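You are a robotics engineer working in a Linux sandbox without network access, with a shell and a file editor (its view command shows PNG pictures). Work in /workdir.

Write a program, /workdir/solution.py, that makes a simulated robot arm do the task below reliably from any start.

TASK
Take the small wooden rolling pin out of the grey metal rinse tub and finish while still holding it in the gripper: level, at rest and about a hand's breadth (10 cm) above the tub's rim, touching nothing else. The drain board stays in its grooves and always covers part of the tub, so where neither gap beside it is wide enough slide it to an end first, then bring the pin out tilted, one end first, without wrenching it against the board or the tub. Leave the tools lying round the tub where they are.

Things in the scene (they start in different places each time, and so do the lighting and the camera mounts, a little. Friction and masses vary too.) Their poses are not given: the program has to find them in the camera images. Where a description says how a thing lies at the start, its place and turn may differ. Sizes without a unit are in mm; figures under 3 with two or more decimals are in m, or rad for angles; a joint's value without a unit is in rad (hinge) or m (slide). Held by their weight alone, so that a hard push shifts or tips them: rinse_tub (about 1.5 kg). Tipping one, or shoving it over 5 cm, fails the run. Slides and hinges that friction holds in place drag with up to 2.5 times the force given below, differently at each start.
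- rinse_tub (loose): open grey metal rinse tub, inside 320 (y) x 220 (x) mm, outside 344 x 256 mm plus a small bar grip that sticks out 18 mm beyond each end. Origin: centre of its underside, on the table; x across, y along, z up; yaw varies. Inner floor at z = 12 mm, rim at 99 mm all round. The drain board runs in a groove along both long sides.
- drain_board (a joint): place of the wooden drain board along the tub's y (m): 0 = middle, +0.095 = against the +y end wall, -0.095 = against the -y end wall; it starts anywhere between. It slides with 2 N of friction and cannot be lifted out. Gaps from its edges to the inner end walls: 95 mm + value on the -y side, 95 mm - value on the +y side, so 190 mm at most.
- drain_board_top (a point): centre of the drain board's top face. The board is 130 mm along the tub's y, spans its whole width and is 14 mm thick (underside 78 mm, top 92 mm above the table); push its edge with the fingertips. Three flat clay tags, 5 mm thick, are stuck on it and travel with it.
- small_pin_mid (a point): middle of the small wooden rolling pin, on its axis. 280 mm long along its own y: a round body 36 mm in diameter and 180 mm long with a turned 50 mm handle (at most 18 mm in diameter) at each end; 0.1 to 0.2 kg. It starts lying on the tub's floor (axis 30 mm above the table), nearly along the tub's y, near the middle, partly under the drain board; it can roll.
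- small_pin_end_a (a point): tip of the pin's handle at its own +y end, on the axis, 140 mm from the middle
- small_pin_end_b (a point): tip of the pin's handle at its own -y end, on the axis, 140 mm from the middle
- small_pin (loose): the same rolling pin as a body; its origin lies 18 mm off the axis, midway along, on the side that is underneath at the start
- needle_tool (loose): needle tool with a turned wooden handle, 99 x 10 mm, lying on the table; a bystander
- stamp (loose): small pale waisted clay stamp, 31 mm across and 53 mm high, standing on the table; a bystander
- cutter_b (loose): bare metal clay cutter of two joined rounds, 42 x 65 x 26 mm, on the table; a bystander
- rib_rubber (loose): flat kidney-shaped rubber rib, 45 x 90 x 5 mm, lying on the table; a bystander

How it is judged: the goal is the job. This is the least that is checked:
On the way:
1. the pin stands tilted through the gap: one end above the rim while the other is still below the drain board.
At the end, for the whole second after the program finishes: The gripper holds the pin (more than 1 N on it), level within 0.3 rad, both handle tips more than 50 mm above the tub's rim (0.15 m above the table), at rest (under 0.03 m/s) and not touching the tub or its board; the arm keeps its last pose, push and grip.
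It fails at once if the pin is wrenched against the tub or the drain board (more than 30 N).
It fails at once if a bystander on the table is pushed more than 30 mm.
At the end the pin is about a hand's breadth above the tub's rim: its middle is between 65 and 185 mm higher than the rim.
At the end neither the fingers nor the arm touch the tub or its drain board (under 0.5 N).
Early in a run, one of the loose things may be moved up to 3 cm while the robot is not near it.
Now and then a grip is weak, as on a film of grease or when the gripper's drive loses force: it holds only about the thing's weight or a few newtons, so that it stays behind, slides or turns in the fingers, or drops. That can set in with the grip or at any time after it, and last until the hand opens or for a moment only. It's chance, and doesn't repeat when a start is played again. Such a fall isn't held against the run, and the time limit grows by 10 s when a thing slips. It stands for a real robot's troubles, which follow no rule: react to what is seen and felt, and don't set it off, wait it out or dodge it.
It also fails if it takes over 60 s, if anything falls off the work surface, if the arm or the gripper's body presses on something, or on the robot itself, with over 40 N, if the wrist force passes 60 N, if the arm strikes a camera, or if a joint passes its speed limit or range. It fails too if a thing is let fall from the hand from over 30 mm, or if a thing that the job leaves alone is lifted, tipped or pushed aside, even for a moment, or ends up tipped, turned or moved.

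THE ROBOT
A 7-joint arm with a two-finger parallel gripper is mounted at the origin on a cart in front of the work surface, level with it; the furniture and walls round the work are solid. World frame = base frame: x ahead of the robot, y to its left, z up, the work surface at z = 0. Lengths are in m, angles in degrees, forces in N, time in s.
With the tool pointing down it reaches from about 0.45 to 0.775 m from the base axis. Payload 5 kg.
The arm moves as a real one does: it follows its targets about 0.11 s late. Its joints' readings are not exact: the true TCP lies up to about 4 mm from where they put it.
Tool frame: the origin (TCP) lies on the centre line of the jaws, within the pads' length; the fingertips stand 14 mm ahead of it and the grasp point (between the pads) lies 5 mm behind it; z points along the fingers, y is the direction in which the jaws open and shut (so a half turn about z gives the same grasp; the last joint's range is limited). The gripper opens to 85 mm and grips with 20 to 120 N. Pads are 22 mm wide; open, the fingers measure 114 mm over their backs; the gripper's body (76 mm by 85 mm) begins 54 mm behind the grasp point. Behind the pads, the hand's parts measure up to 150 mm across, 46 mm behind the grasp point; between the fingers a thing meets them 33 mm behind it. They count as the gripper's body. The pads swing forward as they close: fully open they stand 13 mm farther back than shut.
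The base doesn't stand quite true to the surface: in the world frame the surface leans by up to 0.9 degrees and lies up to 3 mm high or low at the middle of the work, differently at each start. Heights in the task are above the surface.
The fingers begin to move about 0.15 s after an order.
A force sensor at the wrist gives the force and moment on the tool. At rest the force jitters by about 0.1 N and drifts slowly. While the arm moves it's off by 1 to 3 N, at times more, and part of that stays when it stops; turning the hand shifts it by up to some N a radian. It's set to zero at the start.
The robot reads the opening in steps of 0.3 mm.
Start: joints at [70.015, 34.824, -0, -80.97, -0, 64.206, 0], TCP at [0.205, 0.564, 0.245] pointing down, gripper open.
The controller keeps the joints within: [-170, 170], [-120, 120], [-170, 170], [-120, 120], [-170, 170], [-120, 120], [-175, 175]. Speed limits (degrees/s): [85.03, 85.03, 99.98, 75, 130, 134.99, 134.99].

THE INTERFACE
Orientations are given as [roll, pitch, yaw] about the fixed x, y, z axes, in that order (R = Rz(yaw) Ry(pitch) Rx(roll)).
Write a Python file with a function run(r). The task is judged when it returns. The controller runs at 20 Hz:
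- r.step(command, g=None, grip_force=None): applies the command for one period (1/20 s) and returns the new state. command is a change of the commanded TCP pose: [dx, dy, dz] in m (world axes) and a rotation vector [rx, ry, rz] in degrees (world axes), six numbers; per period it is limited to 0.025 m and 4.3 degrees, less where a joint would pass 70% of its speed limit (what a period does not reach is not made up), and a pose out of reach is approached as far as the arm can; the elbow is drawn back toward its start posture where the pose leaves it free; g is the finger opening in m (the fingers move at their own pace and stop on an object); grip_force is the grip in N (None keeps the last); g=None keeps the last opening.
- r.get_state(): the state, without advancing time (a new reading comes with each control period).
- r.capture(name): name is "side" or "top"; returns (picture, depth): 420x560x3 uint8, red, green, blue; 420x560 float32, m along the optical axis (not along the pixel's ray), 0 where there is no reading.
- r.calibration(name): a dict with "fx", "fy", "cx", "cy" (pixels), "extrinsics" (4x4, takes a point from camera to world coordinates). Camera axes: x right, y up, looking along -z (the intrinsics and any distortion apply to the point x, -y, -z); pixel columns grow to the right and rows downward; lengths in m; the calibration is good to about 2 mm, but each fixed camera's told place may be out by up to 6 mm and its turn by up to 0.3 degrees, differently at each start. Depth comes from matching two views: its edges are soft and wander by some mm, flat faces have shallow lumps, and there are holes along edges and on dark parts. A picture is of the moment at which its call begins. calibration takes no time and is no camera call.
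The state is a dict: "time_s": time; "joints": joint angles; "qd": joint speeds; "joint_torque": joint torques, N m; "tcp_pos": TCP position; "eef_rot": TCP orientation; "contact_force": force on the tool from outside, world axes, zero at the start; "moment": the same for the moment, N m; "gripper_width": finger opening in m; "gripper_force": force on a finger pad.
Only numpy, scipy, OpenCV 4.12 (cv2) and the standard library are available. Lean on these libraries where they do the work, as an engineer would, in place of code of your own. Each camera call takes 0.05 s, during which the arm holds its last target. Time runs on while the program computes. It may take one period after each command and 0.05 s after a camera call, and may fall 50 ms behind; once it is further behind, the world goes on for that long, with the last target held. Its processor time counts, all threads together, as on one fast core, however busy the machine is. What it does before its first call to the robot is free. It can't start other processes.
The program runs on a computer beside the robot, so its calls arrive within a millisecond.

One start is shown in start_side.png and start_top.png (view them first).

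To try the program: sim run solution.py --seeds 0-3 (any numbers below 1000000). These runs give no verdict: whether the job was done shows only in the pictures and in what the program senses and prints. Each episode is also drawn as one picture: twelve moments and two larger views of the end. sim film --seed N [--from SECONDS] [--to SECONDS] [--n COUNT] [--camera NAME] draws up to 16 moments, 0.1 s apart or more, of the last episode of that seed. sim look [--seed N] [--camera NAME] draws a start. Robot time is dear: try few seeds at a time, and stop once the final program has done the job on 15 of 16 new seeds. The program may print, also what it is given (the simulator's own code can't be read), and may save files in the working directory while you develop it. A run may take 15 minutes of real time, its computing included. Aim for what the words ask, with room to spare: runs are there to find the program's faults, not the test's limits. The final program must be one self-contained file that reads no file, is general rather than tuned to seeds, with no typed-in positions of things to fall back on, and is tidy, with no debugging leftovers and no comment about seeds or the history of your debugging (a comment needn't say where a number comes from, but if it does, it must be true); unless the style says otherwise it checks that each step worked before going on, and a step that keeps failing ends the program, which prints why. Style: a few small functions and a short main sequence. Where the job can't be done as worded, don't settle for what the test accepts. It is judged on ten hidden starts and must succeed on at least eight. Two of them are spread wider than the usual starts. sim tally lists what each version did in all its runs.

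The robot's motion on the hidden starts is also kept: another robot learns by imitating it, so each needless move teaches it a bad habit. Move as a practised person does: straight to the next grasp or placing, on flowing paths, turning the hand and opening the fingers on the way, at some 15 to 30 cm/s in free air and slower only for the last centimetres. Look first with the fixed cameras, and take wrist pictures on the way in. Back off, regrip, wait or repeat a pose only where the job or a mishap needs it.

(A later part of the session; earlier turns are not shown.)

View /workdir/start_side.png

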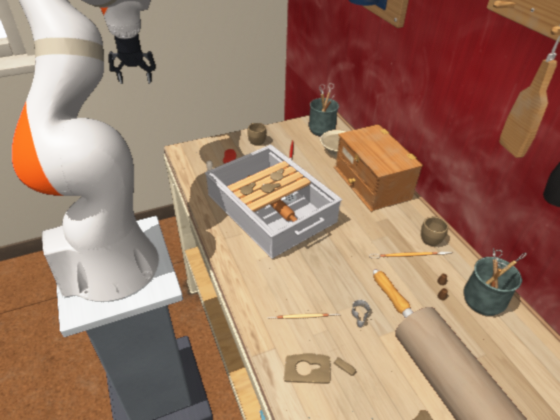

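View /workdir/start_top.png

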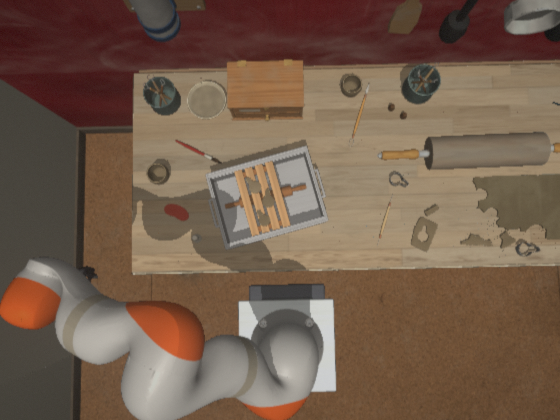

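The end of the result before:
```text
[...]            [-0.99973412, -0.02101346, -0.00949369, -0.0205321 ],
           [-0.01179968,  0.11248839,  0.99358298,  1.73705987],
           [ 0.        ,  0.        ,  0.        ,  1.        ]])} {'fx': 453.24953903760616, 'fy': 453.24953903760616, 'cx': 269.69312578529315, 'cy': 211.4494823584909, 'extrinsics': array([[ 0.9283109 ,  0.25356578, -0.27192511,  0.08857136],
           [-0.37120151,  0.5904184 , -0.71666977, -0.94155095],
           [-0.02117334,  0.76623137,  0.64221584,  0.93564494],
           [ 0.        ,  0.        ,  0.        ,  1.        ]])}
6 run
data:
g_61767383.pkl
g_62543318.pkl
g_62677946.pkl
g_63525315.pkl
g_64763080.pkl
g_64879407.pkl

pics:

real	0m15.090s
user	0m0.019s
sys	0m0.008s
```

```bash
cd /workdir; cat > viz.py <<'E'
import numpy as np, pickle, glob, cv2
def cloud(img,dep,c):
    v,u=np.indices(dep.shape)
    P=np.stack([(u-c['cx'])/c['fx']*dep,-(v-c['cy'])/c['fy']*dep,-dep],-1)
    E=c['extrinsics'];return P@E[:3,:3].T+E[:3,3]
if __name__=='__main__':
  rows=[]
  for f in sorted(glob.glob('data/g_*.pkl')):
    d=pickle.load(open(f,'rb'));row=[]
    for n,(u,v) in (('top',(180,100)),('side',(180,110))):
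        img,dep,c=d[n];P=cloud(img,dep,c)
        h=cv2.applyColorMap(np.clip((P[...,2]+.02)/.14*255,0,255).astype('u1'),cv2.COLORMAP_TURBO);h[dep==0]=0
        for a in (img[...,::-1],h): row.append(cv2.resize(a[v:v+180,u:u+200],None,fx=2.4,fy=2.4,interpolation=cv2.INTER_CUBIC if a is not h else 0))
    rows.append(np.hstack(row))
  cv2.imwrite('v0.png',np.vstack(rows[:3]));cv2.imwrite('v1.png',np.vstack(rows[3:6]))
E
python3 viz.py
```

View /workdir/v0.png

View /workdir/v1.png

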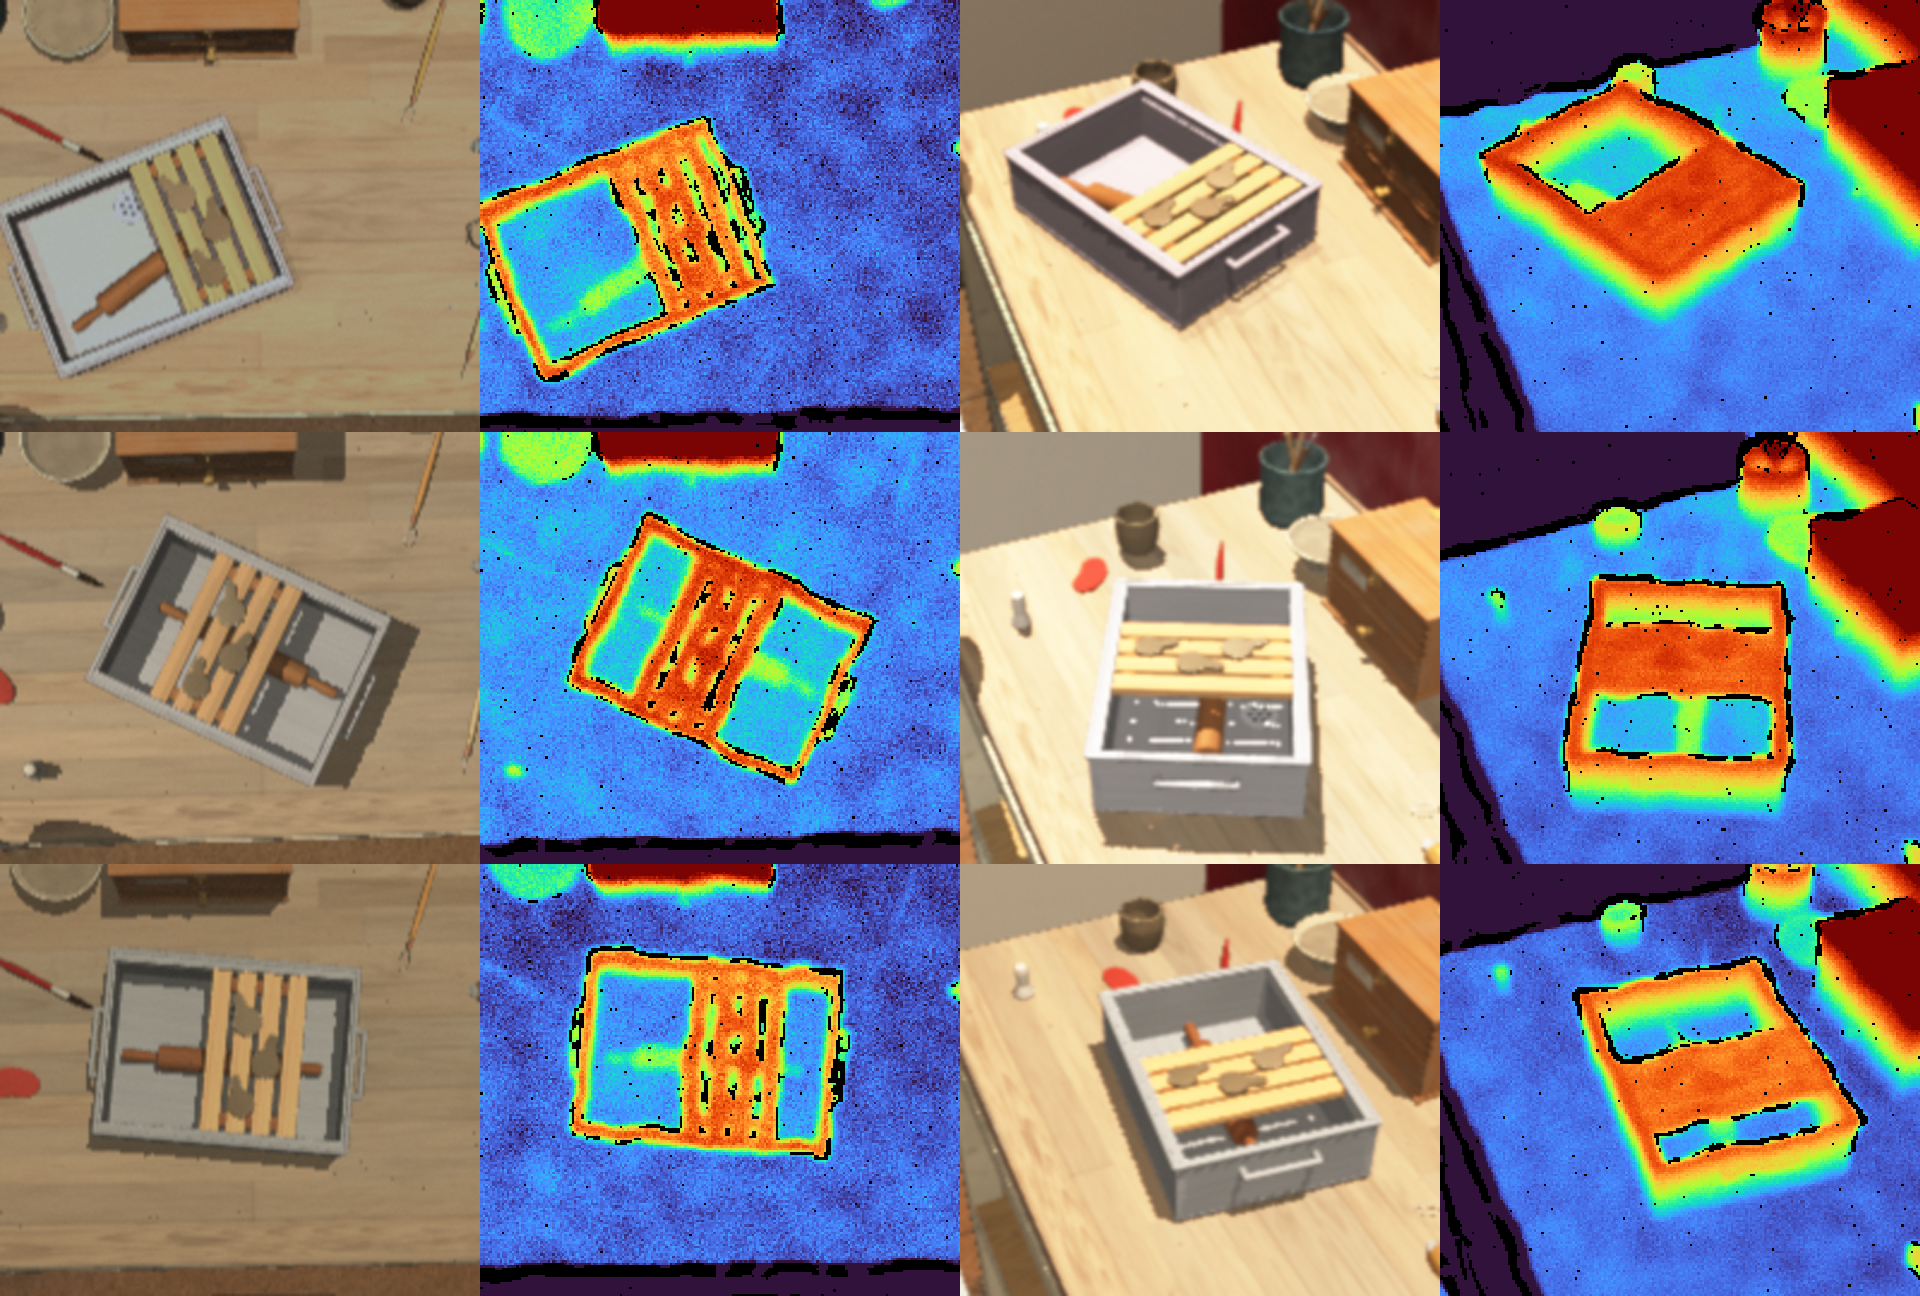

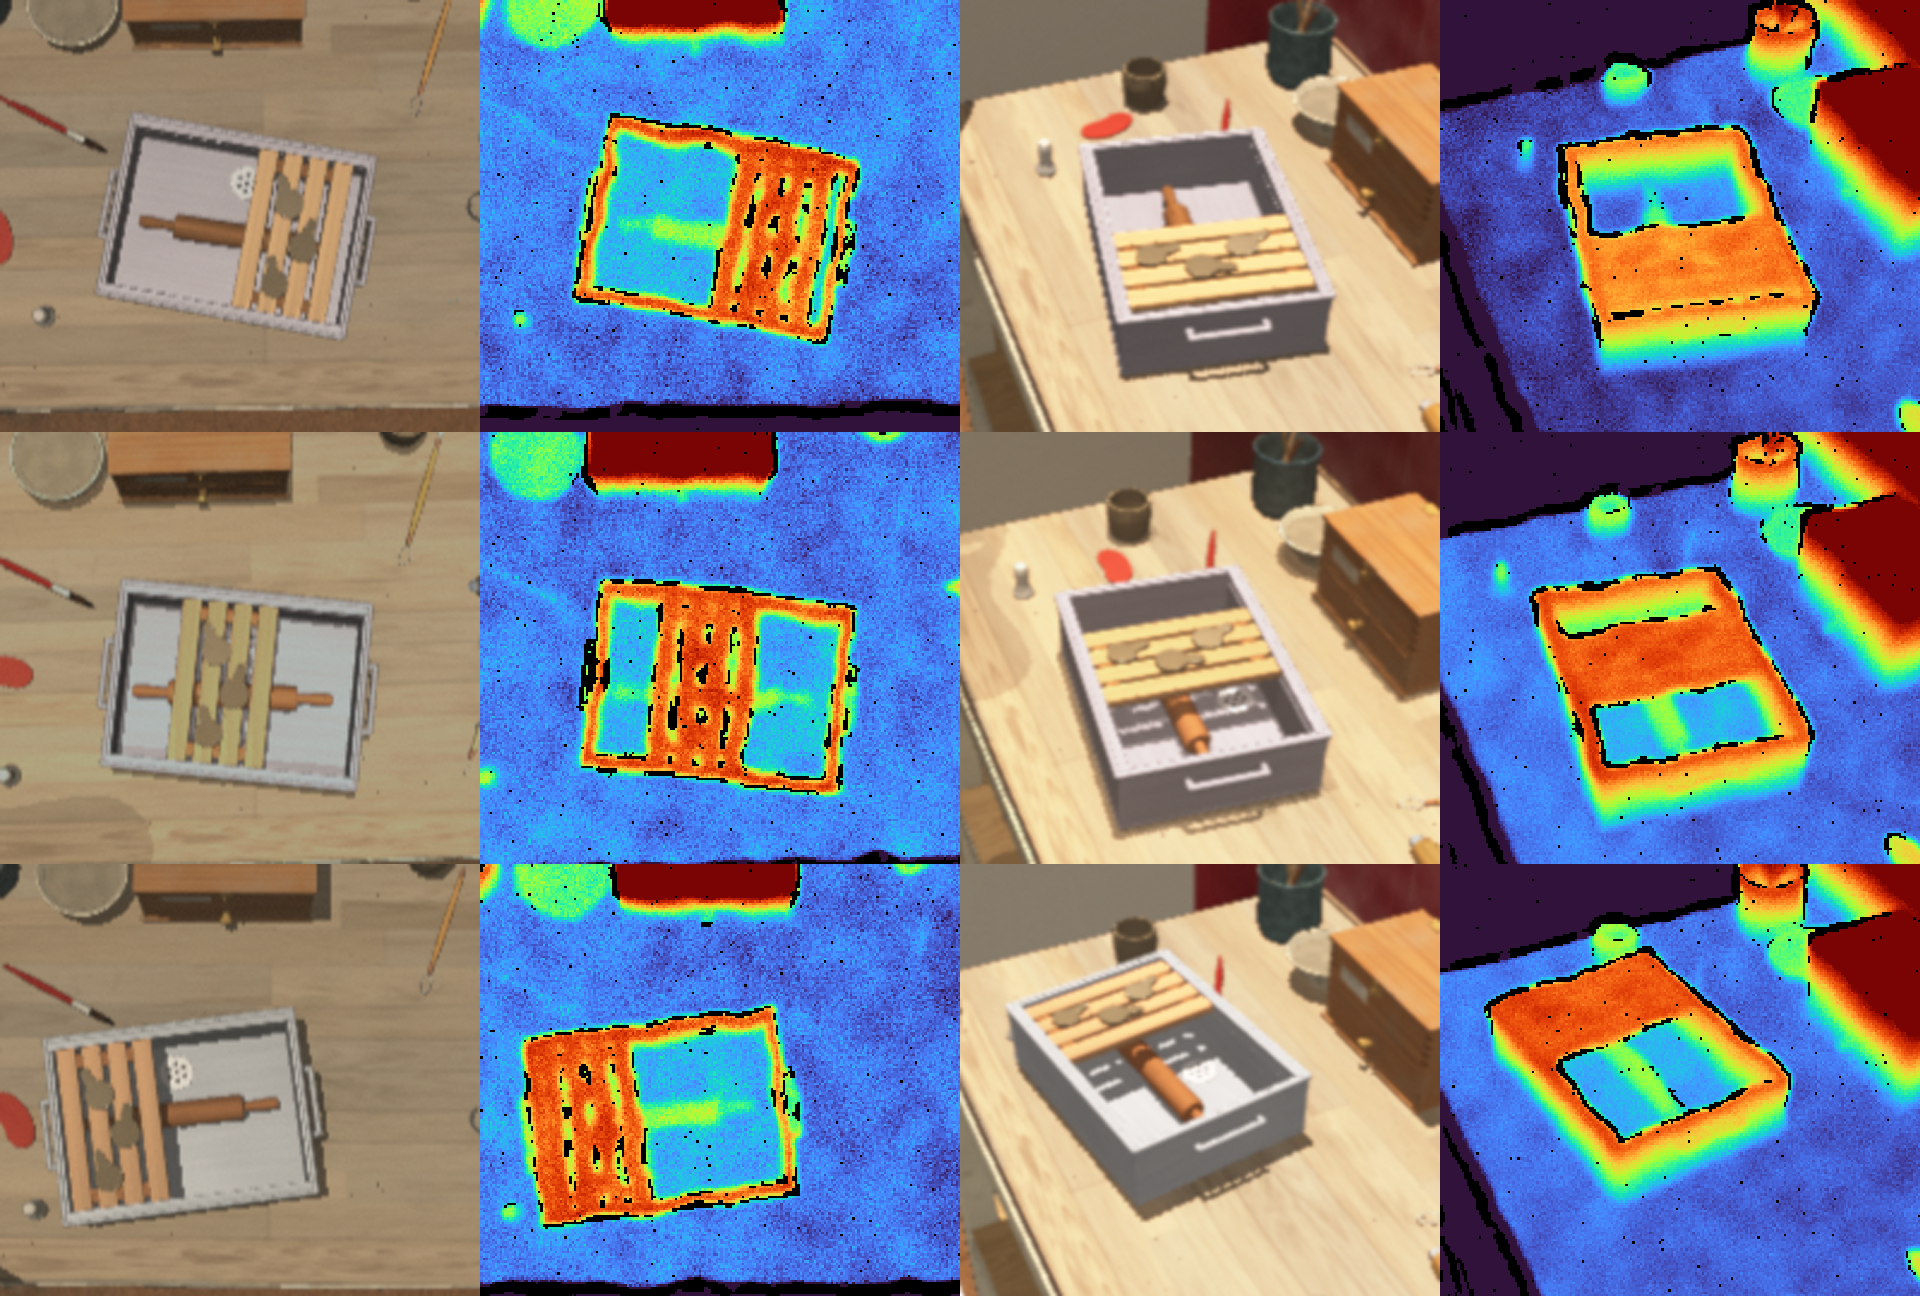

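```bash
cd /workdir; cat > geo.py <<'E'
import numpy as np
from scipy import ndimage as ni
def box(a,b,ha,hb):
    a=abs(a)-ha;b=abs(b)-hb
    return np.hypot(np.maximum(a,0),np.maximum(b,0))+np.minimum(np.maximum(a,b),0)
def clear(u,z,th,G):
    # wall at u=0, board edge at u=-G
    c,s=np.cos(th),np.sin(th)
    def pin(pu,pz):
        a=(pu-u)*c+(pz-z)*s;b=-(pu-u)*s+(pz-z)*c
        return np.minimum(box(a,b,90,18),box(a,b,140,9))
    fl=1e3;bd=np.minimum(pin(-G,78),pin(-G,92));wl=np.minimum(pin(0,99),pin(12,99))
    for a,b in[(140,9),(140,-9),(-140,9),(-140,-9),(90,18),(90,-18),(-90,18),(-90,-18)]:
        pu=u+a*c-b*s;pz=z+a*s+b*c
        fl=np.minimum(fl,pz-12);bd=np.minimum(bd,box(pu+G+65,pz-85,65,7));wl=np.minimum(wl,box(pu-30,pz,30,99))
    return fl,bd,wl
if __name__=='__main__':
  U,Z,T=np.meshgrid(np.arange(-175,-60,1.),np.arange(30,130,.5),np.radians(np.arange(0,36,.25)),indexing='ij')
  for G in(190,185,180,175,170,160,150):
    C=np.minimum.reduce(clear(U,Z,T,G));lo,hi=-5,12
    for _ in range(8):
        m=(lo+hi)/2;L,_=ni.label(C>m,np.ones((3,3,3)))
        if L[15,30,0] and L[15,30,0]==L[-1,160,120]:lo=m
        else:hi=m
    best=C.reshape(-1,C.shape[2]);k=best.argmax(0)
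    print(G,round(lo,1),[(t/4,float(U.reshape(best.shape)[k[t],t]),float(Z.reshape(best.shape)[k[t],t]),round(float(best[k[t],t]),1)) for t in range(32,104,8)])
E
python3 geo.py
```

```text
190 5.6 [(8.0, -154.0, 53.5, 11.1), (10.0, -150.0, 56.0, 10.6), (12.0, -149.0, 59.0, 9.1), (14.0, -146.0, 62.5, 7.7), (16.0, -145.0, 65.5, 6.3), (18.0, -122.0, 75.0, 5.9), (20.0, -67.0, 103.5, 9.1), (22.0, -81.0, 99.0, 12.3), (24.0, -69.0, 105.0, 15.5)]
185 4.8 [(8.0, -151.0, 53.5, 11.0), (10.0, -150.0, 55.5, 10.1), (12.0, -148.0, 58.5, 8.6), (14.0, -145.0, 62.0, 7.0), (16.0, -144.0, 65.0, 5.8), (18.0, -101.0, 81.0, 5.1), (20.0, -100.0, 81.0, 8.3), (22.0, -81.0, 98.0, 11.4), (24.0, -71.0, 103.0, 14.5)]
180 4.2 [(8.0, -152.0, 53.0, 10.6), (10.0, -151.0, 55.0, 9.6), (12.0, -148.0, 58.0, 8.1), (14.0, -145.0, 61.5, 6.5), (16.0, -143.0, 64.5, 5.2), (18.0, -137.0, 68.5, 4.3), (20.0, -62.0, 103.5, 7.4), (22.0, -76.0, 99.0, 10.5), (24.0, -64.0, 105.0, 13.5)]
175 3.4 [(8.0, -154.0, 52.5, 10.1), (10.0, -149.0, 55.0, 9.2), (12.0, -148.0, 57.5, 7.6), (14.0, -144.0, 61.0, 6.0), (16.0, -175.0, 115.5, 4.6), (18.0, -175.0, 117.0, 5.8), (20.0, -110.0, 75.5, 6.5), (22.0, -71.0, 100.0, 9.5), (24.0, -66.0, 103.0, 12.5)]
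170 2.6 [(8.0, -150.0, 52.5, 10.0), (10.0, -149.0, 54.5, 8.8), (12.0, -148.0, 57.0, 7.1), (14.0, -145.0, 60.0, 5.4), (16.0, -175.0, 115.0, 5.1), (18.0, -175.0, 116.5, 6.4), (20.0, -175.0, 118.0, 7.7), (22.0, -175.0, 119.0, 8.7), (24.0, -68.0, 101.0, 11.5)]
160 1.1 [(8.0, -153.0, 51.5, 9.1), (10.0, -148.0, 53.5, 8.1), (12.0, -145.0, 56.5, 6.1), (14.0, -175.0, 112.0, 5.0), (16.0, -175.0, 113.5, 6.6), (18.0, -175.0, 114.5, 8.0), (20.0, -175.0, 116.0, 9.7), (22.0, -175.0, 118.5, 9.5), (24.0, -61.0, 102.0, 9.3)]
150 -0.4 [(8.0, -150.0, 51.0, 8.6), (10.0, -149.0, 52.5, 7.1), (12.0, -144.0, 55.5, 5.2), (14.0, -175.0, 111.0, 6.2), (16.0, -175.0, 112.0, 8.1), (18.0, -175.0, 113.0, 9.7), (20.0, -175.0, 116.0, 9.7), (22.0, -175.0, 118.5, 9.5), (24.0, -175.0, 121.5, 9.3)]
```

```bash
cd /workdir; cat > per.py <<'E'
from types import SimpleNamespace

import cv2
import numpy as np
from scipy import ndimage
from scipy.interpolate import PchipInterpolator
from scipy.optimize import least_squares, minimize
from scipy.spatial.transform import Rotation as Rot

cv2.setNumThreads(1)

# Sizes in m. Tub frame: x across, y along, z up from the table.
OUTER, INNER = np.array([0.128, 0.172]), np.array([0.110, 0.160])  # half sizes
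FLOOR, RIM = 0.012, 0.099
BOARD_HALF, BOARD_UNDER, BOARD_TOP, BOARD_TRAVEL = 0.065, 0.078, 0.092, 0.095
PIN_HALF, BODY_HALF, BODY_R, HANDLE_R = 0.140, 0.090, 0.018, 0.009
AXIS_Z = FLOOR + BODY_R
CAMERAS = ("top", "side")
UP = np.array([0.0, 0.0, 1.0])


class Stop(Exception):
    """The job cannot go on."""


# ---------------------------------------------------------------- geometry

def unit(v):
    return v / np.linalg.norm(v, axis=-1, keepdims=True)


def turn(yaw):
    return np.array([[np.cos(yaw), -np.sin(yaw)], [np.sin(yaw), np.cos(yaw)]])


def local(xy, pose):
    """Plane points in the frame pose = (x, y, yaw)."""
    return (xy - pose[:2]) @ turn(pose[2])


def box_distance(xy, half):
    """Signed distance to the sides of a centred rectangle, negative inside."""
    return np.maximum(np.abs(xy[..., 0]) - half[0], np.abs(xy[..., 1]) - half[1])


def pin_distance(xy):
    """Signed distance to the outline of a pin that lies along y."""
    return np.minimum(box_distance(xy, (BODY_R, BODY_HALF)), box_distance(xy, (HANDLE_R, PIN_HALF)))


# -------------------------------------------------------------- perception

class View:
    """One camera picture, with a ray and a 3D point for each pixel, in a chosen frame."""

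    def __init__(self, picture, depth, calibration, world_to_frame):
        self.picture, self.valid, self.c = picture.astype(np.float32), depth > 0, calibration
        pose = (world_to_frame @ calibration["extrinsics"]).astype(np.float32)
        self.axes, self.eye = pose[:3, :3], pose[:3, 3]
        v, u = np.indices(depth.shape, np.float32)
        c = calibration
        self.rays = cv2.transform(np.dstack([(u - c["cx"]) / c["fx"], (c["cy"] - v) / c["fy"], -np.ones_like(u)]).astype(np.float32), self.axes)
        self.points = self.eye + self.rays * depth[..., None]

    def at_height(self, z, mask):
        """Where the masked pixels' rays cross the level z."""
        rays = self.rays[mask]
        return self.eye[:2] + rays[:, :2] * (z - self.eye[2]) / rays[:, 2:]

    def pixels(self, xy, z):
        """Rows and columns of points on the level z."""
        p = (np.column_stack([xy, np.full(len(xy), z)]) - self.eye) @ self.axes
        return np.array([self.c["cy"] + self.c["fy"] * p[:, 1] / p[:, 2],
                         self.c["cx"] - self.c["fx"] * p[:, 0] / p[:, 2]])


def table_frame(view):
    """The transform that puts the table, as this camera sees it, at z = 0."""
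    p = view.points[::3, ::3][view.valid[::3, ::3]]
    p = p[(np.hypot(p[:, 0], p[:, 1]) < 0.9) & (p[:, 0] > 0.35)]
    rows, plane = np.column_stack([p[:, :2], np.ones(len(p))]), np.zeros(3)
    for band in (0.03, 0.015, 0.008, 0.005, 0.005):
        near = np.abs(rows @ plane - p[:, 2]) < band
        plane = np.linalg.lstsq(rows[near], p[near, 2], rcond=None)[0]
    centre = p[near].mean(axis=0)
    frame = np.eye(4)
    frame[:3, :3] = Rot.from_rotvec([-plane[1], plane[0], 0]).as_matrix()
    frame[:3, 3] = centre * [1, 1, 0] - frame[:3, :3] @ centre
    return frame


def spot_tub(view):
    """Rough (x, y, yaw) of the tub: the rim-high outline that is nearest to its size."""
    high = view.valid & (np.abs(view.points[..., 2] - RIM + 0.005) < 0.02)
    labels, _ = ndimage.label(cv2.dilate(high.astype(np.uint8), np.ones((3, 3))))
    found = []
    for k in np.flatnonzero(np.bincount(labels[high]) > 500):
        centre, size, angle = cv2.minAreaRect(view.at_height(RIM, high & (labels == k)).astype(np.float32))
        yaw = np.radians((angle + 90 * (size[0] > size[1]) + 90) % 180 - 90)
        found.append((np.abs(np.sort(size) - 2 * OUTER).max(), *centre, yaw))
    if not found or min(found)[0] > 0.06:
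        raise Stop("the tub is not in the top picture")
    return np.array(min(found)[1:])


def outline(half):
    """Points along a rectangle's sides, and their outward normals."""
    normals = np.repeat([[1, 0], [-1, 0], [0, 1], [0, -1]], 40, axis=0)
    along = np.tile(np.linspace(-0.9, 0.9, 40), 4)[:, None]
    return (normals + along * normals[:, ::-1]) * half, normals


def track_tub(view, tub):
    """Shift the tub's pose to where the depth picture shows its rim; hidden parts don't count."""
    z = view.points[..., 2]
    relief = np.where(view.valid & (z < RIM + 0.02), np.clip(z / RIM - 0.5, -0.3, 0.3), 0)
    cell, reach = 0.003, 20
    grid = cell * np.dstack(np.mgrid[-70:71, -85:86])
    seen = ndimage.map_coordinates(relief, view.pixels(grid.reshape(-1, 2) @ turn(tub[2]).T + tub[:2], RIM), order=1)
    core = grid[reach:-reach, reach:-reach]
    model = (box_distance(core, INNER) > 0) * np.where(box_distance(core, OUTER) < 0, 1.0, -0.5)
    match = cv2.matchTemplate(seen.reshape(grid.shape[:2]).astype(np.float32), model.astype(np.float32), cv2.TM_CCORR)
    shift = cell * (np.array(np.unravel_index(match.argmax(), match.shape)) - reach)
    return tub + np.append(turn(tub[2]) @ shift, 0)


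def fit_rim(view, tub):
    """Refine the tub's pose on the rim's edges: the metal is bluer than wood and shade."""
    (outer, normals), (inner, _) = outline(OUTER), outline(INNER)
    edge, normals = np.vstack([outer, inner]), np.vstack([normals, -normals])
    hidden = cv2.dilate((view.valid & (view.points[..., 2] > RIM + 0.03)).astype(np.uint8), np.ones((9, 9)))

    def sample(image, xy, pose):
        return ndimage.map_coordinates(image, view.pixels(xy @ turn(pose[2]).T + pose[:2], RIM), order=1)

    clear = sample(hidden, edge, tub) == 0
    probes = np.vstack([(edge - 0.002 * normals)[clear], (edge + 0.002 * normals)[clear]])
    blue = cv2.GaussianBlur(view.picture[..., 2], (0, 0), 0.8)

    def cost(pose):
        on, off = sample(blue, probes, pose).reshape(2, -1)
        return np.tanh((off - on) / 40).sum()

    start = tub + np.vstack([np.zeros(3), np.diag([0.003, 0.003, 0.02])])
    return minimize(cost, tub, method="Nelder-Mead", options=dict(initial_simplex=start, xatol=5e-4, fatol=0.1)).x


def woodiness(colours):
    """About 0 for grey metal, 0.3 and more for wood."""
    return (colours[..., 0] - colours[..., 2]) / (colours[..., 0] + 10)
E
cat > t1.py <<'E'
from per import *
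import pickle,glob,time
rows=[]
for f in sorted(glob.glob('data/g_*.pkl')):
    d=pickle.load(open(f,'rb'));tub=None;row=[]
    for n in CAMERAS:
        t=time.time();F=table_frame(View(*d[n],np.eye(4)));t1=time.time();v=View(*d[n],F);t2=time.time()
        if tub is None:tub=spot_tub(v)
        t3=time.time();a=track_tub(v,tub);t4=time.time();b=fit_rim(v,a);t5=time.time()
        s=np.array([1e3,1e3,57.3]);Fi=np.linalg.inv(F)
        print(n,(tub*s).round(1),(a*s).round(1),(b*s).round(1),'z',round((Fi@[*b[:2],0,1])[2]*1e3,1),'n',(Fi[:2,2]*57.3).round(2),(np.diff([t,t1,t2,t3,t4,t5])*1e3).round());tub=b
        g=np.dstack(np.mgrid[150:-150:-.7,200:-200:-.7])/1e3
        px=v.pixels(g.reshape(-1,2)@turn(b[2]).T+b[:2],RIM).reshape(2,*g.shape[:2]).astype('f4')
        im=cv2.remap(d[n][0][...,::-1],px[1],px[0],cv2.INTER_CUBIC)
        dots=(np.indices(g.shape[:2]).sum(0)//6)%3==0
        for h in(OUTER,INNER):im[(abs(box_distance(g,h))<.0004)&dots]=(0,255,0)
        row.append(im)
    rows.append(np.vstack(row))
cv2.imwrite('v0.png',np.vstack([np.hstack(rows[:3]),np.hstack(rows[3:6])]))
E
python3 t1.py
```

View /workdir/v0.png

```text
top [481.7 141.5  22.5] [480.6 144.3  22.5] [480.8 143.3  21.2] z -0.5 n [ 0.43 -0.75] [23.  5.  3.  5.  5.]
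side [480.8 143.3  21.2] [475.6 131.7  21.2] [477.9 139.2  21.4] z 7.1 n [ 0.11 -0.92] [6. 5. 0. 3. 4.]
top [512.2  15.3 -27. ] [512.2  15.3 -27. ] [512.9  16.5 -26.9] z 5.1 n [-0.35 -0.61] [7. 3. 3. 3. 4.]
side [512.9  16.5 -26.9] [507.5  12.5 -26.9] [511.6  20.7 -26.7] z 0.8 n [-0.31 -0.79] [4. 2. 0. 3. 5.]
top [533.9  27.2  -6. ] [533.9  27.2  -6. ] [535.6  26.5  -5.8] z -3.8 n [ 0.87 -0.13] [4. 2. 3. 3. 4.]
side [535.6  26.5  -5.8] [536.5   5.3  -5.8] [542.2  11.2  -6.1] z -3.5 n [0.73 0.1 ] [5. 2. 0. 3. 5.]
top [495.4  16.7 -11.2] [495.4  16.7 -11.2] [496.2  16.5 -11.1] z 2.6 n [-0.58  0.  ] [4. 2. 3. 3. 4.]
side [496.2  16.5 -11.1] [496.2  16.5 -11.1] [502.   21.6 -11.4] z -7.8 n [-0.93 -0.01] [4. 2. 0. 3. 4.]
top [482.5   8.5  -8.5] [482.5   8.5  -8.5] [482.8   8.4  -7.7] z 3.3 n [0.64 0.17] [5. 2. 3. 4. 4.]
side [482.8   8.4  -7.7] [481.6  -0.5  -7.7] [487.    5.2  -7.3] z -0.4 n [0.6  0.01] [4. 3. 0. 3. 5.]
top [478.4 109.4   7.6] [478.4 109.4   7.6] [479.6 109.    7.5] z 3.2 n [ 0.37 -0.48] [6. 3. 4. 5. 4.]
side [479.6 109.    7.5] [468.1 104.4   7.5] [473.3 112.2   7.6] z -1.4 n [ 0.24 -0.55] [4. 2. 0. 3. 4.]
```

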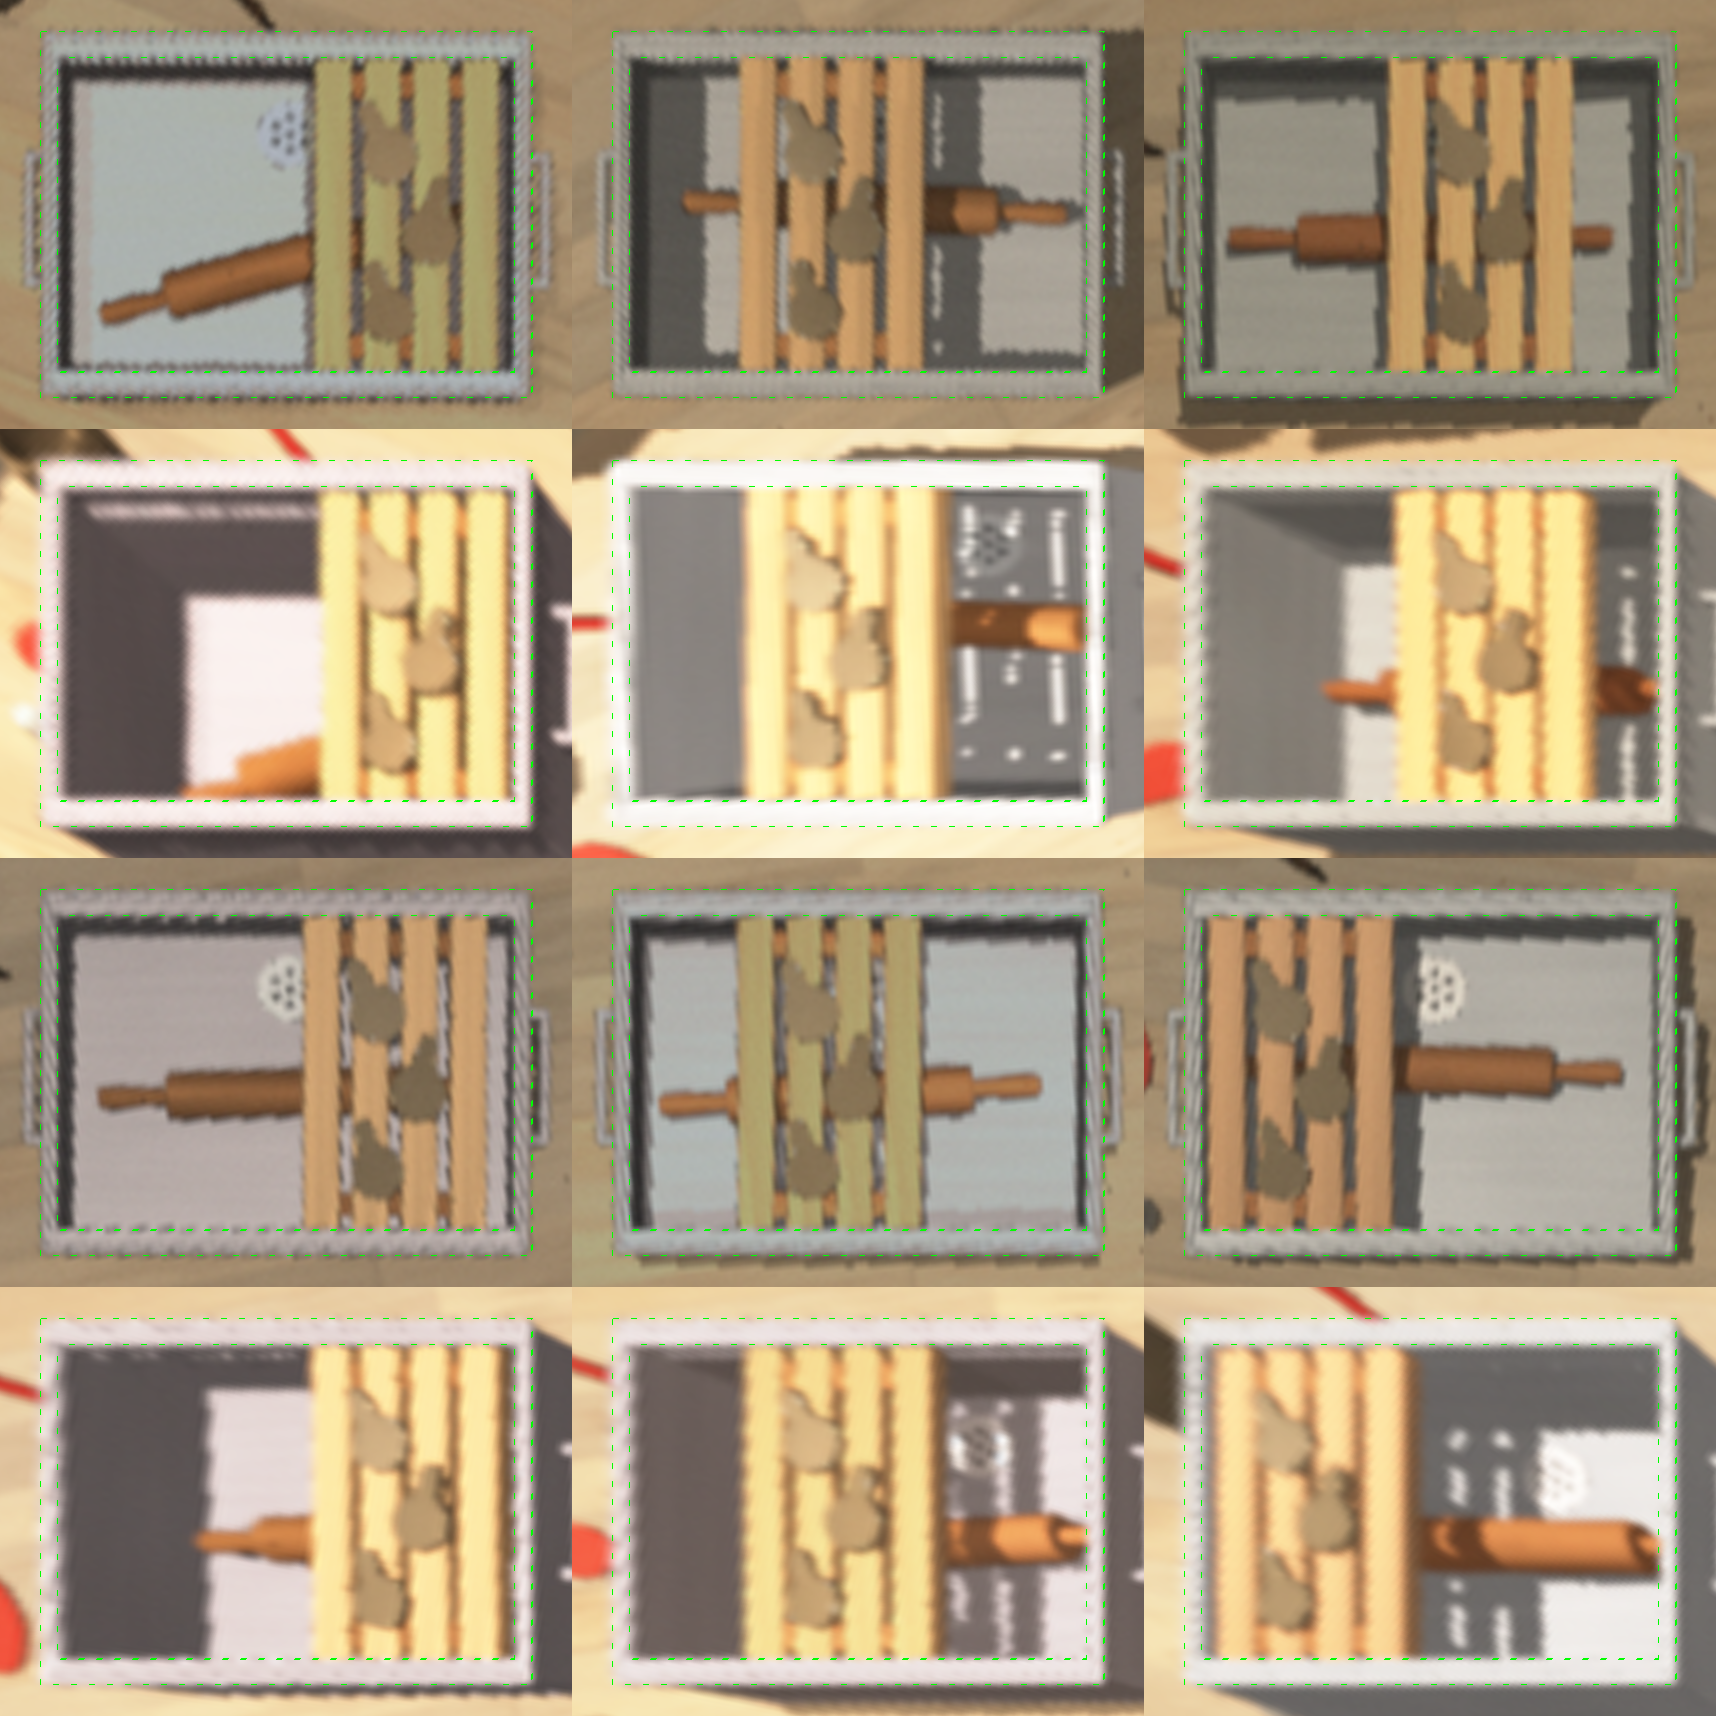

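```bash
cd /workdir; cat > part2.py <<'E'


def find_board(view, last):
    """The board's place along the tub: the 130 mm stretch that holds the most wood."""
    near = box_distance(view.points, OUTER) < 0.05
    near &= view.valid & (view.points[..., 2] < RIM + 0.02)
    xy, wood = view.at_height(BOARD_TOP, near), woodiness(view.picture[near])
    inside = box_distance(xy, INNER) < 0
    grey, brown = np.percentile(wood[inside], [15, 85])
    votes = np.clip((wood[inside] - grey) / max(brown - grey, 0.25), 0, 1) - 0.5
    places = np.arange(-160, 161) / 1000
    bins = np.rint(xy[inside, 1] * 1000).astype(int) + 160
    total, count = (ndimage.gaussian_filter1d(np.bincount(bins, w, len(places)), 1.5) for w in (votes, np.ones(len(bins))))
    score = ndimage.uniform_filter1d(total / (count + 1), 131, mode="constant") - 0.02 * np.abs(places - last)
    return places[np.where(np.abs(places) <= BOARD_TRAVEL, score, -np.inf).argmax()]


def floor_pixels(view, board):
    """What shows through the gaps: places at the pin's level, and their share of wood."""
    z = view.points[..., 2]
    under_arm = cv2.dilate((view.valid & (z > RIM + 0.02)).astype(np.uint8), np.ones((5, 5))) > 0
    near = view.valid & ~under_arm & (z < BOARD_UNDER) & (box_distance(view.points, OUTER) < 0)
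    clear = box_distance(view.at_height(RIM, near), INNER) < -0.002
    for level in (BOARD_UNDER, BOARD_TOP):
        clear &= np.abs(view.at_height(level, near)[:, 1] - board) > BOARD_HALF + 0.006
    wood = woodiness(view.picture[near][clear])
    grey = np.percentile(wood, 30) if len(wood) else 0
    return view.at_height(AXIS_Z, near)[clear], np.clip((wood - grey - 0.07) / 0.35, 0, 1)


def find_lying_pin(views, board, last):
    """(x, y, yaw) of the pin on the tub's floor; what is hidden stays as last seen."""
    xy, wood = (np.concatenate(a) for a in zip(*(floor_pixels(v, board) for v in views)))
    if (wood > 0.5).sum() < 40:
        return None
    pose = last.copy()
    pose[0] += np.median(local(xy[wood > 0.5], last)[:, 0])

    def misfit(pose, blur):
        drawn = 0.5 - 0.5 * np.tanh(pin_distance(local(xy, pose)) / blur)
        return np.append(drawn - wood, (pose - last) * [10, 40, 3])

    for blur in (0.008, 0.003):
        pose = least_squares(misfit, pose, args=(blur,), x_scale=[1, 1, 10], method="lm", ftol=1e-4).x
    explained = pin_distance(local(xy[wood > 0.5], pose)) < 0.006
    return pose if explained.mean() > 0.8 else None


class Scene:
    """What the cameras know. The tub's frame is turned so that the wider gap is at +y."""

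    def __init__(self, r):
        self.r, self.board, self.pin = r, 0.0, np.zeros(3)
        shots = [self.shoot(name) for name in CAMERAS]
        self.frames = [table_frame(View(*shot, np.eye(4))) for shot in shots]  # world to tub, by camera
        tub = spot_tub(View(*shots[0], self.frames[0]))
        self.frames = [into(tub) @ frame for frame in self.frames]
        self.find_tub(shots)
        if find_board(self.views[0], 0.0) > 0:
            self.frames = [into([0, 0, np.pi]) @ frame for frame in self.frames]
        if not self.update(shots):
            raise Stop("the pin is not to be seen in the tub")

    def shoot(self, name):
        return *self.r.capture(name), self.r.calibration(name)

    def find_tub(self, shots):
        self.views = []
        for k, shot in enumerate(shots):
            view = View(*shot, self.frames[k])
            self.frames[k] = into(fit_rim(view, track_tub(view, np.zeros(3)))) @ self.frames[k]
            self.views.append(View(*shot, self.frames[k]))
        poses = np.linalg.inv(self.frames)
        self.rot = Rot.from_matrix(poses[:, :3, :3]).mean()
        # The table is known to lie near z = 0 about as well as the cameras can tell.
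        self.origin = poses[:, :3, 3].mean(axis=0) * [1, 1, 0.5]

    def update(self, shots):
        self.find_tub(shots)
        self.board = find_board(self.views[0], self.board)
        pin = find_lying_pin(self.views, self.board, self.pin)
        if pin is not None:
            self.pin = pin
        return pin is not None

    def look(self):
        return self.update([self.shoot(name) for name in CAMERAS])

    @property
    def edge(self):
        return self.board + BOARD_HALF

    def world(self, pos, rot):
        return self.origin + self.rot.apply(pos), self.rot * rot


def into(pose):
    """The 4x4 transform into the frame pose = (x, y, yaw)."""
    frame = np.eye(4)
    frame[:2, :2], frame[:2, 3] = turn(pose[2]), pose[:2]
    return np.linalg.inv(frame)
E
cat > part3.py <<'E'


# ------------------------------------------------------------------ motion

DT, FAST, SLOW, ACCEL = 0.05, 0.28, 0.05, 0.7
ARM = 0.25  # m of path that count as much as one radian of turn
LEAN = np.radians(17)
OPENING, GRIP = 0.066, 60
WIDE_ENOUGH = 0.178
EXIT = np.array([[-0.153, 8], [-0.146, 14.5], [-0.141, 18], [-0.122, 20], [-0.09, 23], [-0.06, 26]])


class Arm:
    def __init__(self, r):
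        self.r, self.state = r, r.get_state()
        self.pos, self.rot = self.measured()

    def measured(self):
        return np.array(self.state["tcp_pos"]), Rot.from_euler("xyz", self.state["eef_rot"], degrees=True)

    @property
    def force(self):
        return np.array(self.state["contact_force"])

    def step(self, pos=None, rot=None, **fingers):
        pos, rot = self.pos if pos is None else pos, self.rot if rot is None else rot
        self.state = self.r.step([*(pos - self.pos), *(rot * self.rot.inv()).as_rotvec(degrees=True)], **fingers)
        self.pos, self.rot = pos, rot

    def glide(self, way, until=lambda: False, **fingers):
        """Follow one smooth curve through (position, rotation, speed on the way there); False if cut short."""
        knots = np.array([np.zeros(6)] + [[*(p - self.pos), *(ARM * (q * self.rot.inv()).as_rotvec())] for p, q, _ in way])
        marks = np.append(0, np.cumsum(np.linalg.norm(np.diff(knots, axis=0), axis=1) + 1e-6))
        s = np.linspace(0, marks[-1], 300)
        limit = np.array([w[2] for w in way])[np.searchsorted(marks[1:-1], s)] ** 2
        limit[[0, -1]] = 0
        speed = np.sqrt((limit + 2 * ACCEL * np.abs(s - s[:, None])).min(axis=1))
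        times = np.append(0, np.cumsum(2 * np.diff(s) / (speed[1:] + speed[:-1])))
        ticks = np.linspace(0, times[-1], int(times[-1] / DT) + 2)[1:]
        pos, rot = self.pos, self.rot
        for k in PchipInterpolator(marks, knots)(np.interp(ticks, times, s)):
            self.step(pos + k[:3], Rot.from_rotvec(k[3:] / ARM) * rot, **fingers)
            if until():
                return False
        return True


def hand(scene, arm, yaw, roll):
    rot = Rot.from_euler("ZYX", [yaw, roll, -LEAN]) * Rot.from_euler("xz", [np.pi, np.pi / 2])
    options = [rot, rot * Rot.from_euler("z", np.pi)]
    return min(options, key=lambda q: (scene.rot * q * arm.rot.inv()).magnitude())


def exit_poses(pin, edge):
    """Poses of the pin's middle on its way out."""
    yaw = pin[2]
    heading = np.array([-np.sin(yaw), np.cos(yaw), 0])
    wall = (INNER[1] - pin[1]) / np.cos(yaw) - HANDLE_R * abs(np.tan(yaw))
    board = (edge - pin[1]) / np.cos(yaw)
    poses = []
    for u, tilt in zip(wall + EXIT[:, 0], np.radians(EXIT[:, 1])):
        c, s = np.cos(tilt), np.sin(tilt)
        lowest = FLOOR + max(PIN_HALF * s + HANDLE_R * c, BODY_HALF * s + BODY_R * c)
        along = np.linspace(-PIN_HALF, PIN_HALF, 281)
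        radius = np.where(np.abs(along) <= BODY_HALF, BODY_R, HANDLE_R)
        covered = u + along * c - radius * s < board + 0.002
        covered[0] = True
        highest = BOARD_UNDER - (along * s + radius * c)[covered].max()
        poses.append((np.array([*pin[:2], (lowest + highest) / 2]) + u * heading, Rot.from_euler("ZX", [yaw, tilt])))
    p = poses[-1][0]
    poses.append((p + 0.03 * heading + 0.035 * UP, Rot.from_euler("ZX", [yaw, np.radians(26)])))
    poses.append((p * [1, 1, 0] + 0.04 * heading + (RIM + 0.11) * UP, Rot.from_euler("Z", yaw)))
    return poses


def run(r):
    scene, arm = Scene(r), Arm(r)
    def show(tag, ok=True): print(tag, ok, round(arm.state['time_s'],2), (scene.origin*1e3).round(1), scene.rot.as_euler('xyz',degrees=True).round(2), scene.board, (scene.pin*[1e3,1e3,57.3]).round(1))
    show('start')
    def W(p, q, v): return (*scene.world(np.array(p), q), v)
    out = np.sign(scene.rot.apply([1,0,0])[0])*np.radians(6)
    marks=[0.3,0.18,0.08]
    def watch(goal):
        def f():
            if marks and np.linalg.norm(arm.state['tcp_pos']-goal)<marks[0]:
                show(marks.pop(0), scene.look())
        return f
    way=[]
    if INNER[1] - scene.edge < WIDE_ENOUGH:
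        q = hand(scene, arm, 0, out)
        x = np.clip(scene.pin[0], -0.02, 0.02)
        y = scene.edge + 0.025
        way=[W([x, y+0.015, 0.15], q, FAST), W([x, y, 0.082], q, 0.15)]
        arm.glide(way, watch(way[-1][0]), g=OPENING)
        show('push')
        f0=arm.force
        arm.glide([W([x, -0.030+0.025, 0.082], q, 0.12), W([x, -0.030+0.003, 0.082], q, 0.03)], lambda: (arm.force-f0)@scene.rot.apply([0,1,0])>9)
        show('pushed', scene.look())
        way=[W([x, scene.edge+0.035, 0.072], q, 0.15)]
    pin=scene.pin
    q = hand(scene, arm, pin[2], out)
    lie = Rot.from_euler('z', pin[2])
    hold = np.array([0, max(0, scene.edge+0.035-pin[1]), 0.001])
    p = np.array([*pin[:2], AXIS_Z]) + lie.apply(hold)
    back=-q.apply(UP)
    if not way: way=[W(p+0.125*back, q, FAST)]
    way+=[W(p+0.02*back, q, 0.15), W(p, q, SLOW)]
    arm.glide(way, watch(way[-1][0]+0.05*UP), g=OPENING)
    show('close')
    for _ in range(16): arm.step(g=0, grip_force=GRIP)
    show('lift')
    poses=exit_poses(pin, scene.edge)
    arm.glide([W(m+t.apply(hold), t*lie.inv()*q, v) for (m,t),v in zip(poses,[.12,.1,.06,.08,.12,.15,.2,.25])])
    for _ in range(6): arm.step()
    scene.shoot('top');scene.shoot('side')
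E
cat > log.py <<'E'

_run = run
def run(r):
    import pickle
    L = dict(s=[], c=[])
    class P:
        def step(self, c, **k):
            s = r.step(c, **k); L['s'].append(dict(s, cmd=c, **k)); return s
        def get_state(self): return r.get_state()
        def calibration(self, n): return r.calibration(n)
        def capture(self, n):
            t = r.get_state()['time_s']; a = r.capture(n); L['c'].append((t, n, *a, r.calibration(n))); return a
    try:
        _run(P())
        L['end']=r.get_state()['time_s']
        for _ in range(20): P().step([0]*6)
        P().capture('top');P().capture('side')
        s=L['s'][-1];print('END t',L['end'],'w',round(s['gripper_width'],4),'gf',round(s['gripper_force'],1),'F',s['contact_force'].round(1),'tcp',s['tcp_pos'].round(3),'q4',round(min(s['joints'][3] for s in L['s'])))
    finally:
        k = int(abs(r.calibration('top')['extrinsics'][0,3])*1e7)%100000
        pickle.dump(L, open(f'data/r_{k}.pkl', 'wb')); print('log', k)
E
cat per.py part2.py part3.py > sol.py; cat sol.py log.py > dev.py
cat > t2.py <<'E'
from sol import *
import pickle,glob,time,geo
for f in sorted(glob.glob('data/g_*.pkl')):
    d=pickle.load(open(f,'rb'))
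    class R:
        capture=lambda s,n:d[n][:2]
        calibration=lambda s,n:d[n][2]
    t=time.time();s=Scene(R());t1=time.time();s.look();t2=time.time()
    k=[1e3,1e3,57.3]
    print(s.origin.round(3),s.board,find_board(s.views[1],0),(s.pin*k).round(1),[(find_lying_pin([v],s.board,np.zeros(3))*k).round(1) for v in s.views],round(t1-t,3),round(t2-t1,3))
for G in(190,178):
  for p,q in exit_poses(np.zeros(3),.16-G/1e3):print((p*1e3).round(1),np.round(geo.clear(p[1]*1e3-160,p[2]*1e3,q.magnitude(),G),1))
E
python3 t2.py
```

```text
[0.479 0.141 0.002] -0.084 -0.085 [-24.9   2.7  15.2] [array([-24.8,   1.7,  15.8]), array([-19.1,  15.1,  16.7])] 0.128 0.041
[0.512 0.019 0.001] -0.019 -0.008 [-12.4   6.1  -2. ] [array([-13.2,   6.3,  -1.9]), array([-12. ,  -0.5,  -2.5])] 0.091 0.034
[ 0.539  0.019 -0.002] -0.034 -0.044 [-6.8  8.4  0.2] [array([-6.6,  8.3,  0.3]), array([-7. , 11. ,  0.1])] 0.076 0.032
[ 0.499  0.019 -0.001] -0.076 -0.084 [-5.8  0.3  2. ] [array([-5.9, -2.7,  1.7]), array([-5.9, 10. ,  2.2])] 0.074 0.034
[0.485 0.007 0.001] -0.02 -0.013 [ 8.2 -7.   3.1] [array([ 8.4, -7. ,  3.1]), array([ 6.5, -5.2,  1.8])] 0.08 0.034
[0.476 0.111 0.   ] -0.091 -0.082 [-11.3  -4.2  -1.3] [array([-11.2,  -4.8,  -1.1]), array([-11. ,   4.4,  -2.4])] 0.069 0.033
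[ 0.   7.  53.6] [11.2 11.4 13.1]
[ 0.  14.  63.1] [7.3 7.5 8.2]
[ 0.  19.  69.1] [5.3 5.6 7. ]
[ 0.  38.  75.7] [ 7.3  7.5 10.8]
[ 0.  70.  92.5] [17.5 10.9 11.2]
[  0.  100.  106.2] [24.7 22.7 14.7]
[  0.  130.  141.2] [59.7 30.2 33. ]
[  0. 140. 209.] [179.  112.1  92. ]
[ 0.   7.  52.7] [10.4 10.5 13.1]
[ 0.  14.  61.6] [5.8 5.9 8.2]
[ 0.  19.  67.1] [3.3 3.8 5.8]
[ 0.  38.  73.4] [5.1 5.4 8.7]
[ 0. 70. 85.] [10.   9.9  4.3]
[  0.  100.  103.1] [21.6 20.2 12. ]
[  0.  130.  138.1] [56.6 18.2 30.3]
[  0. 140. 209.] [179.  109.5  92. ]
```

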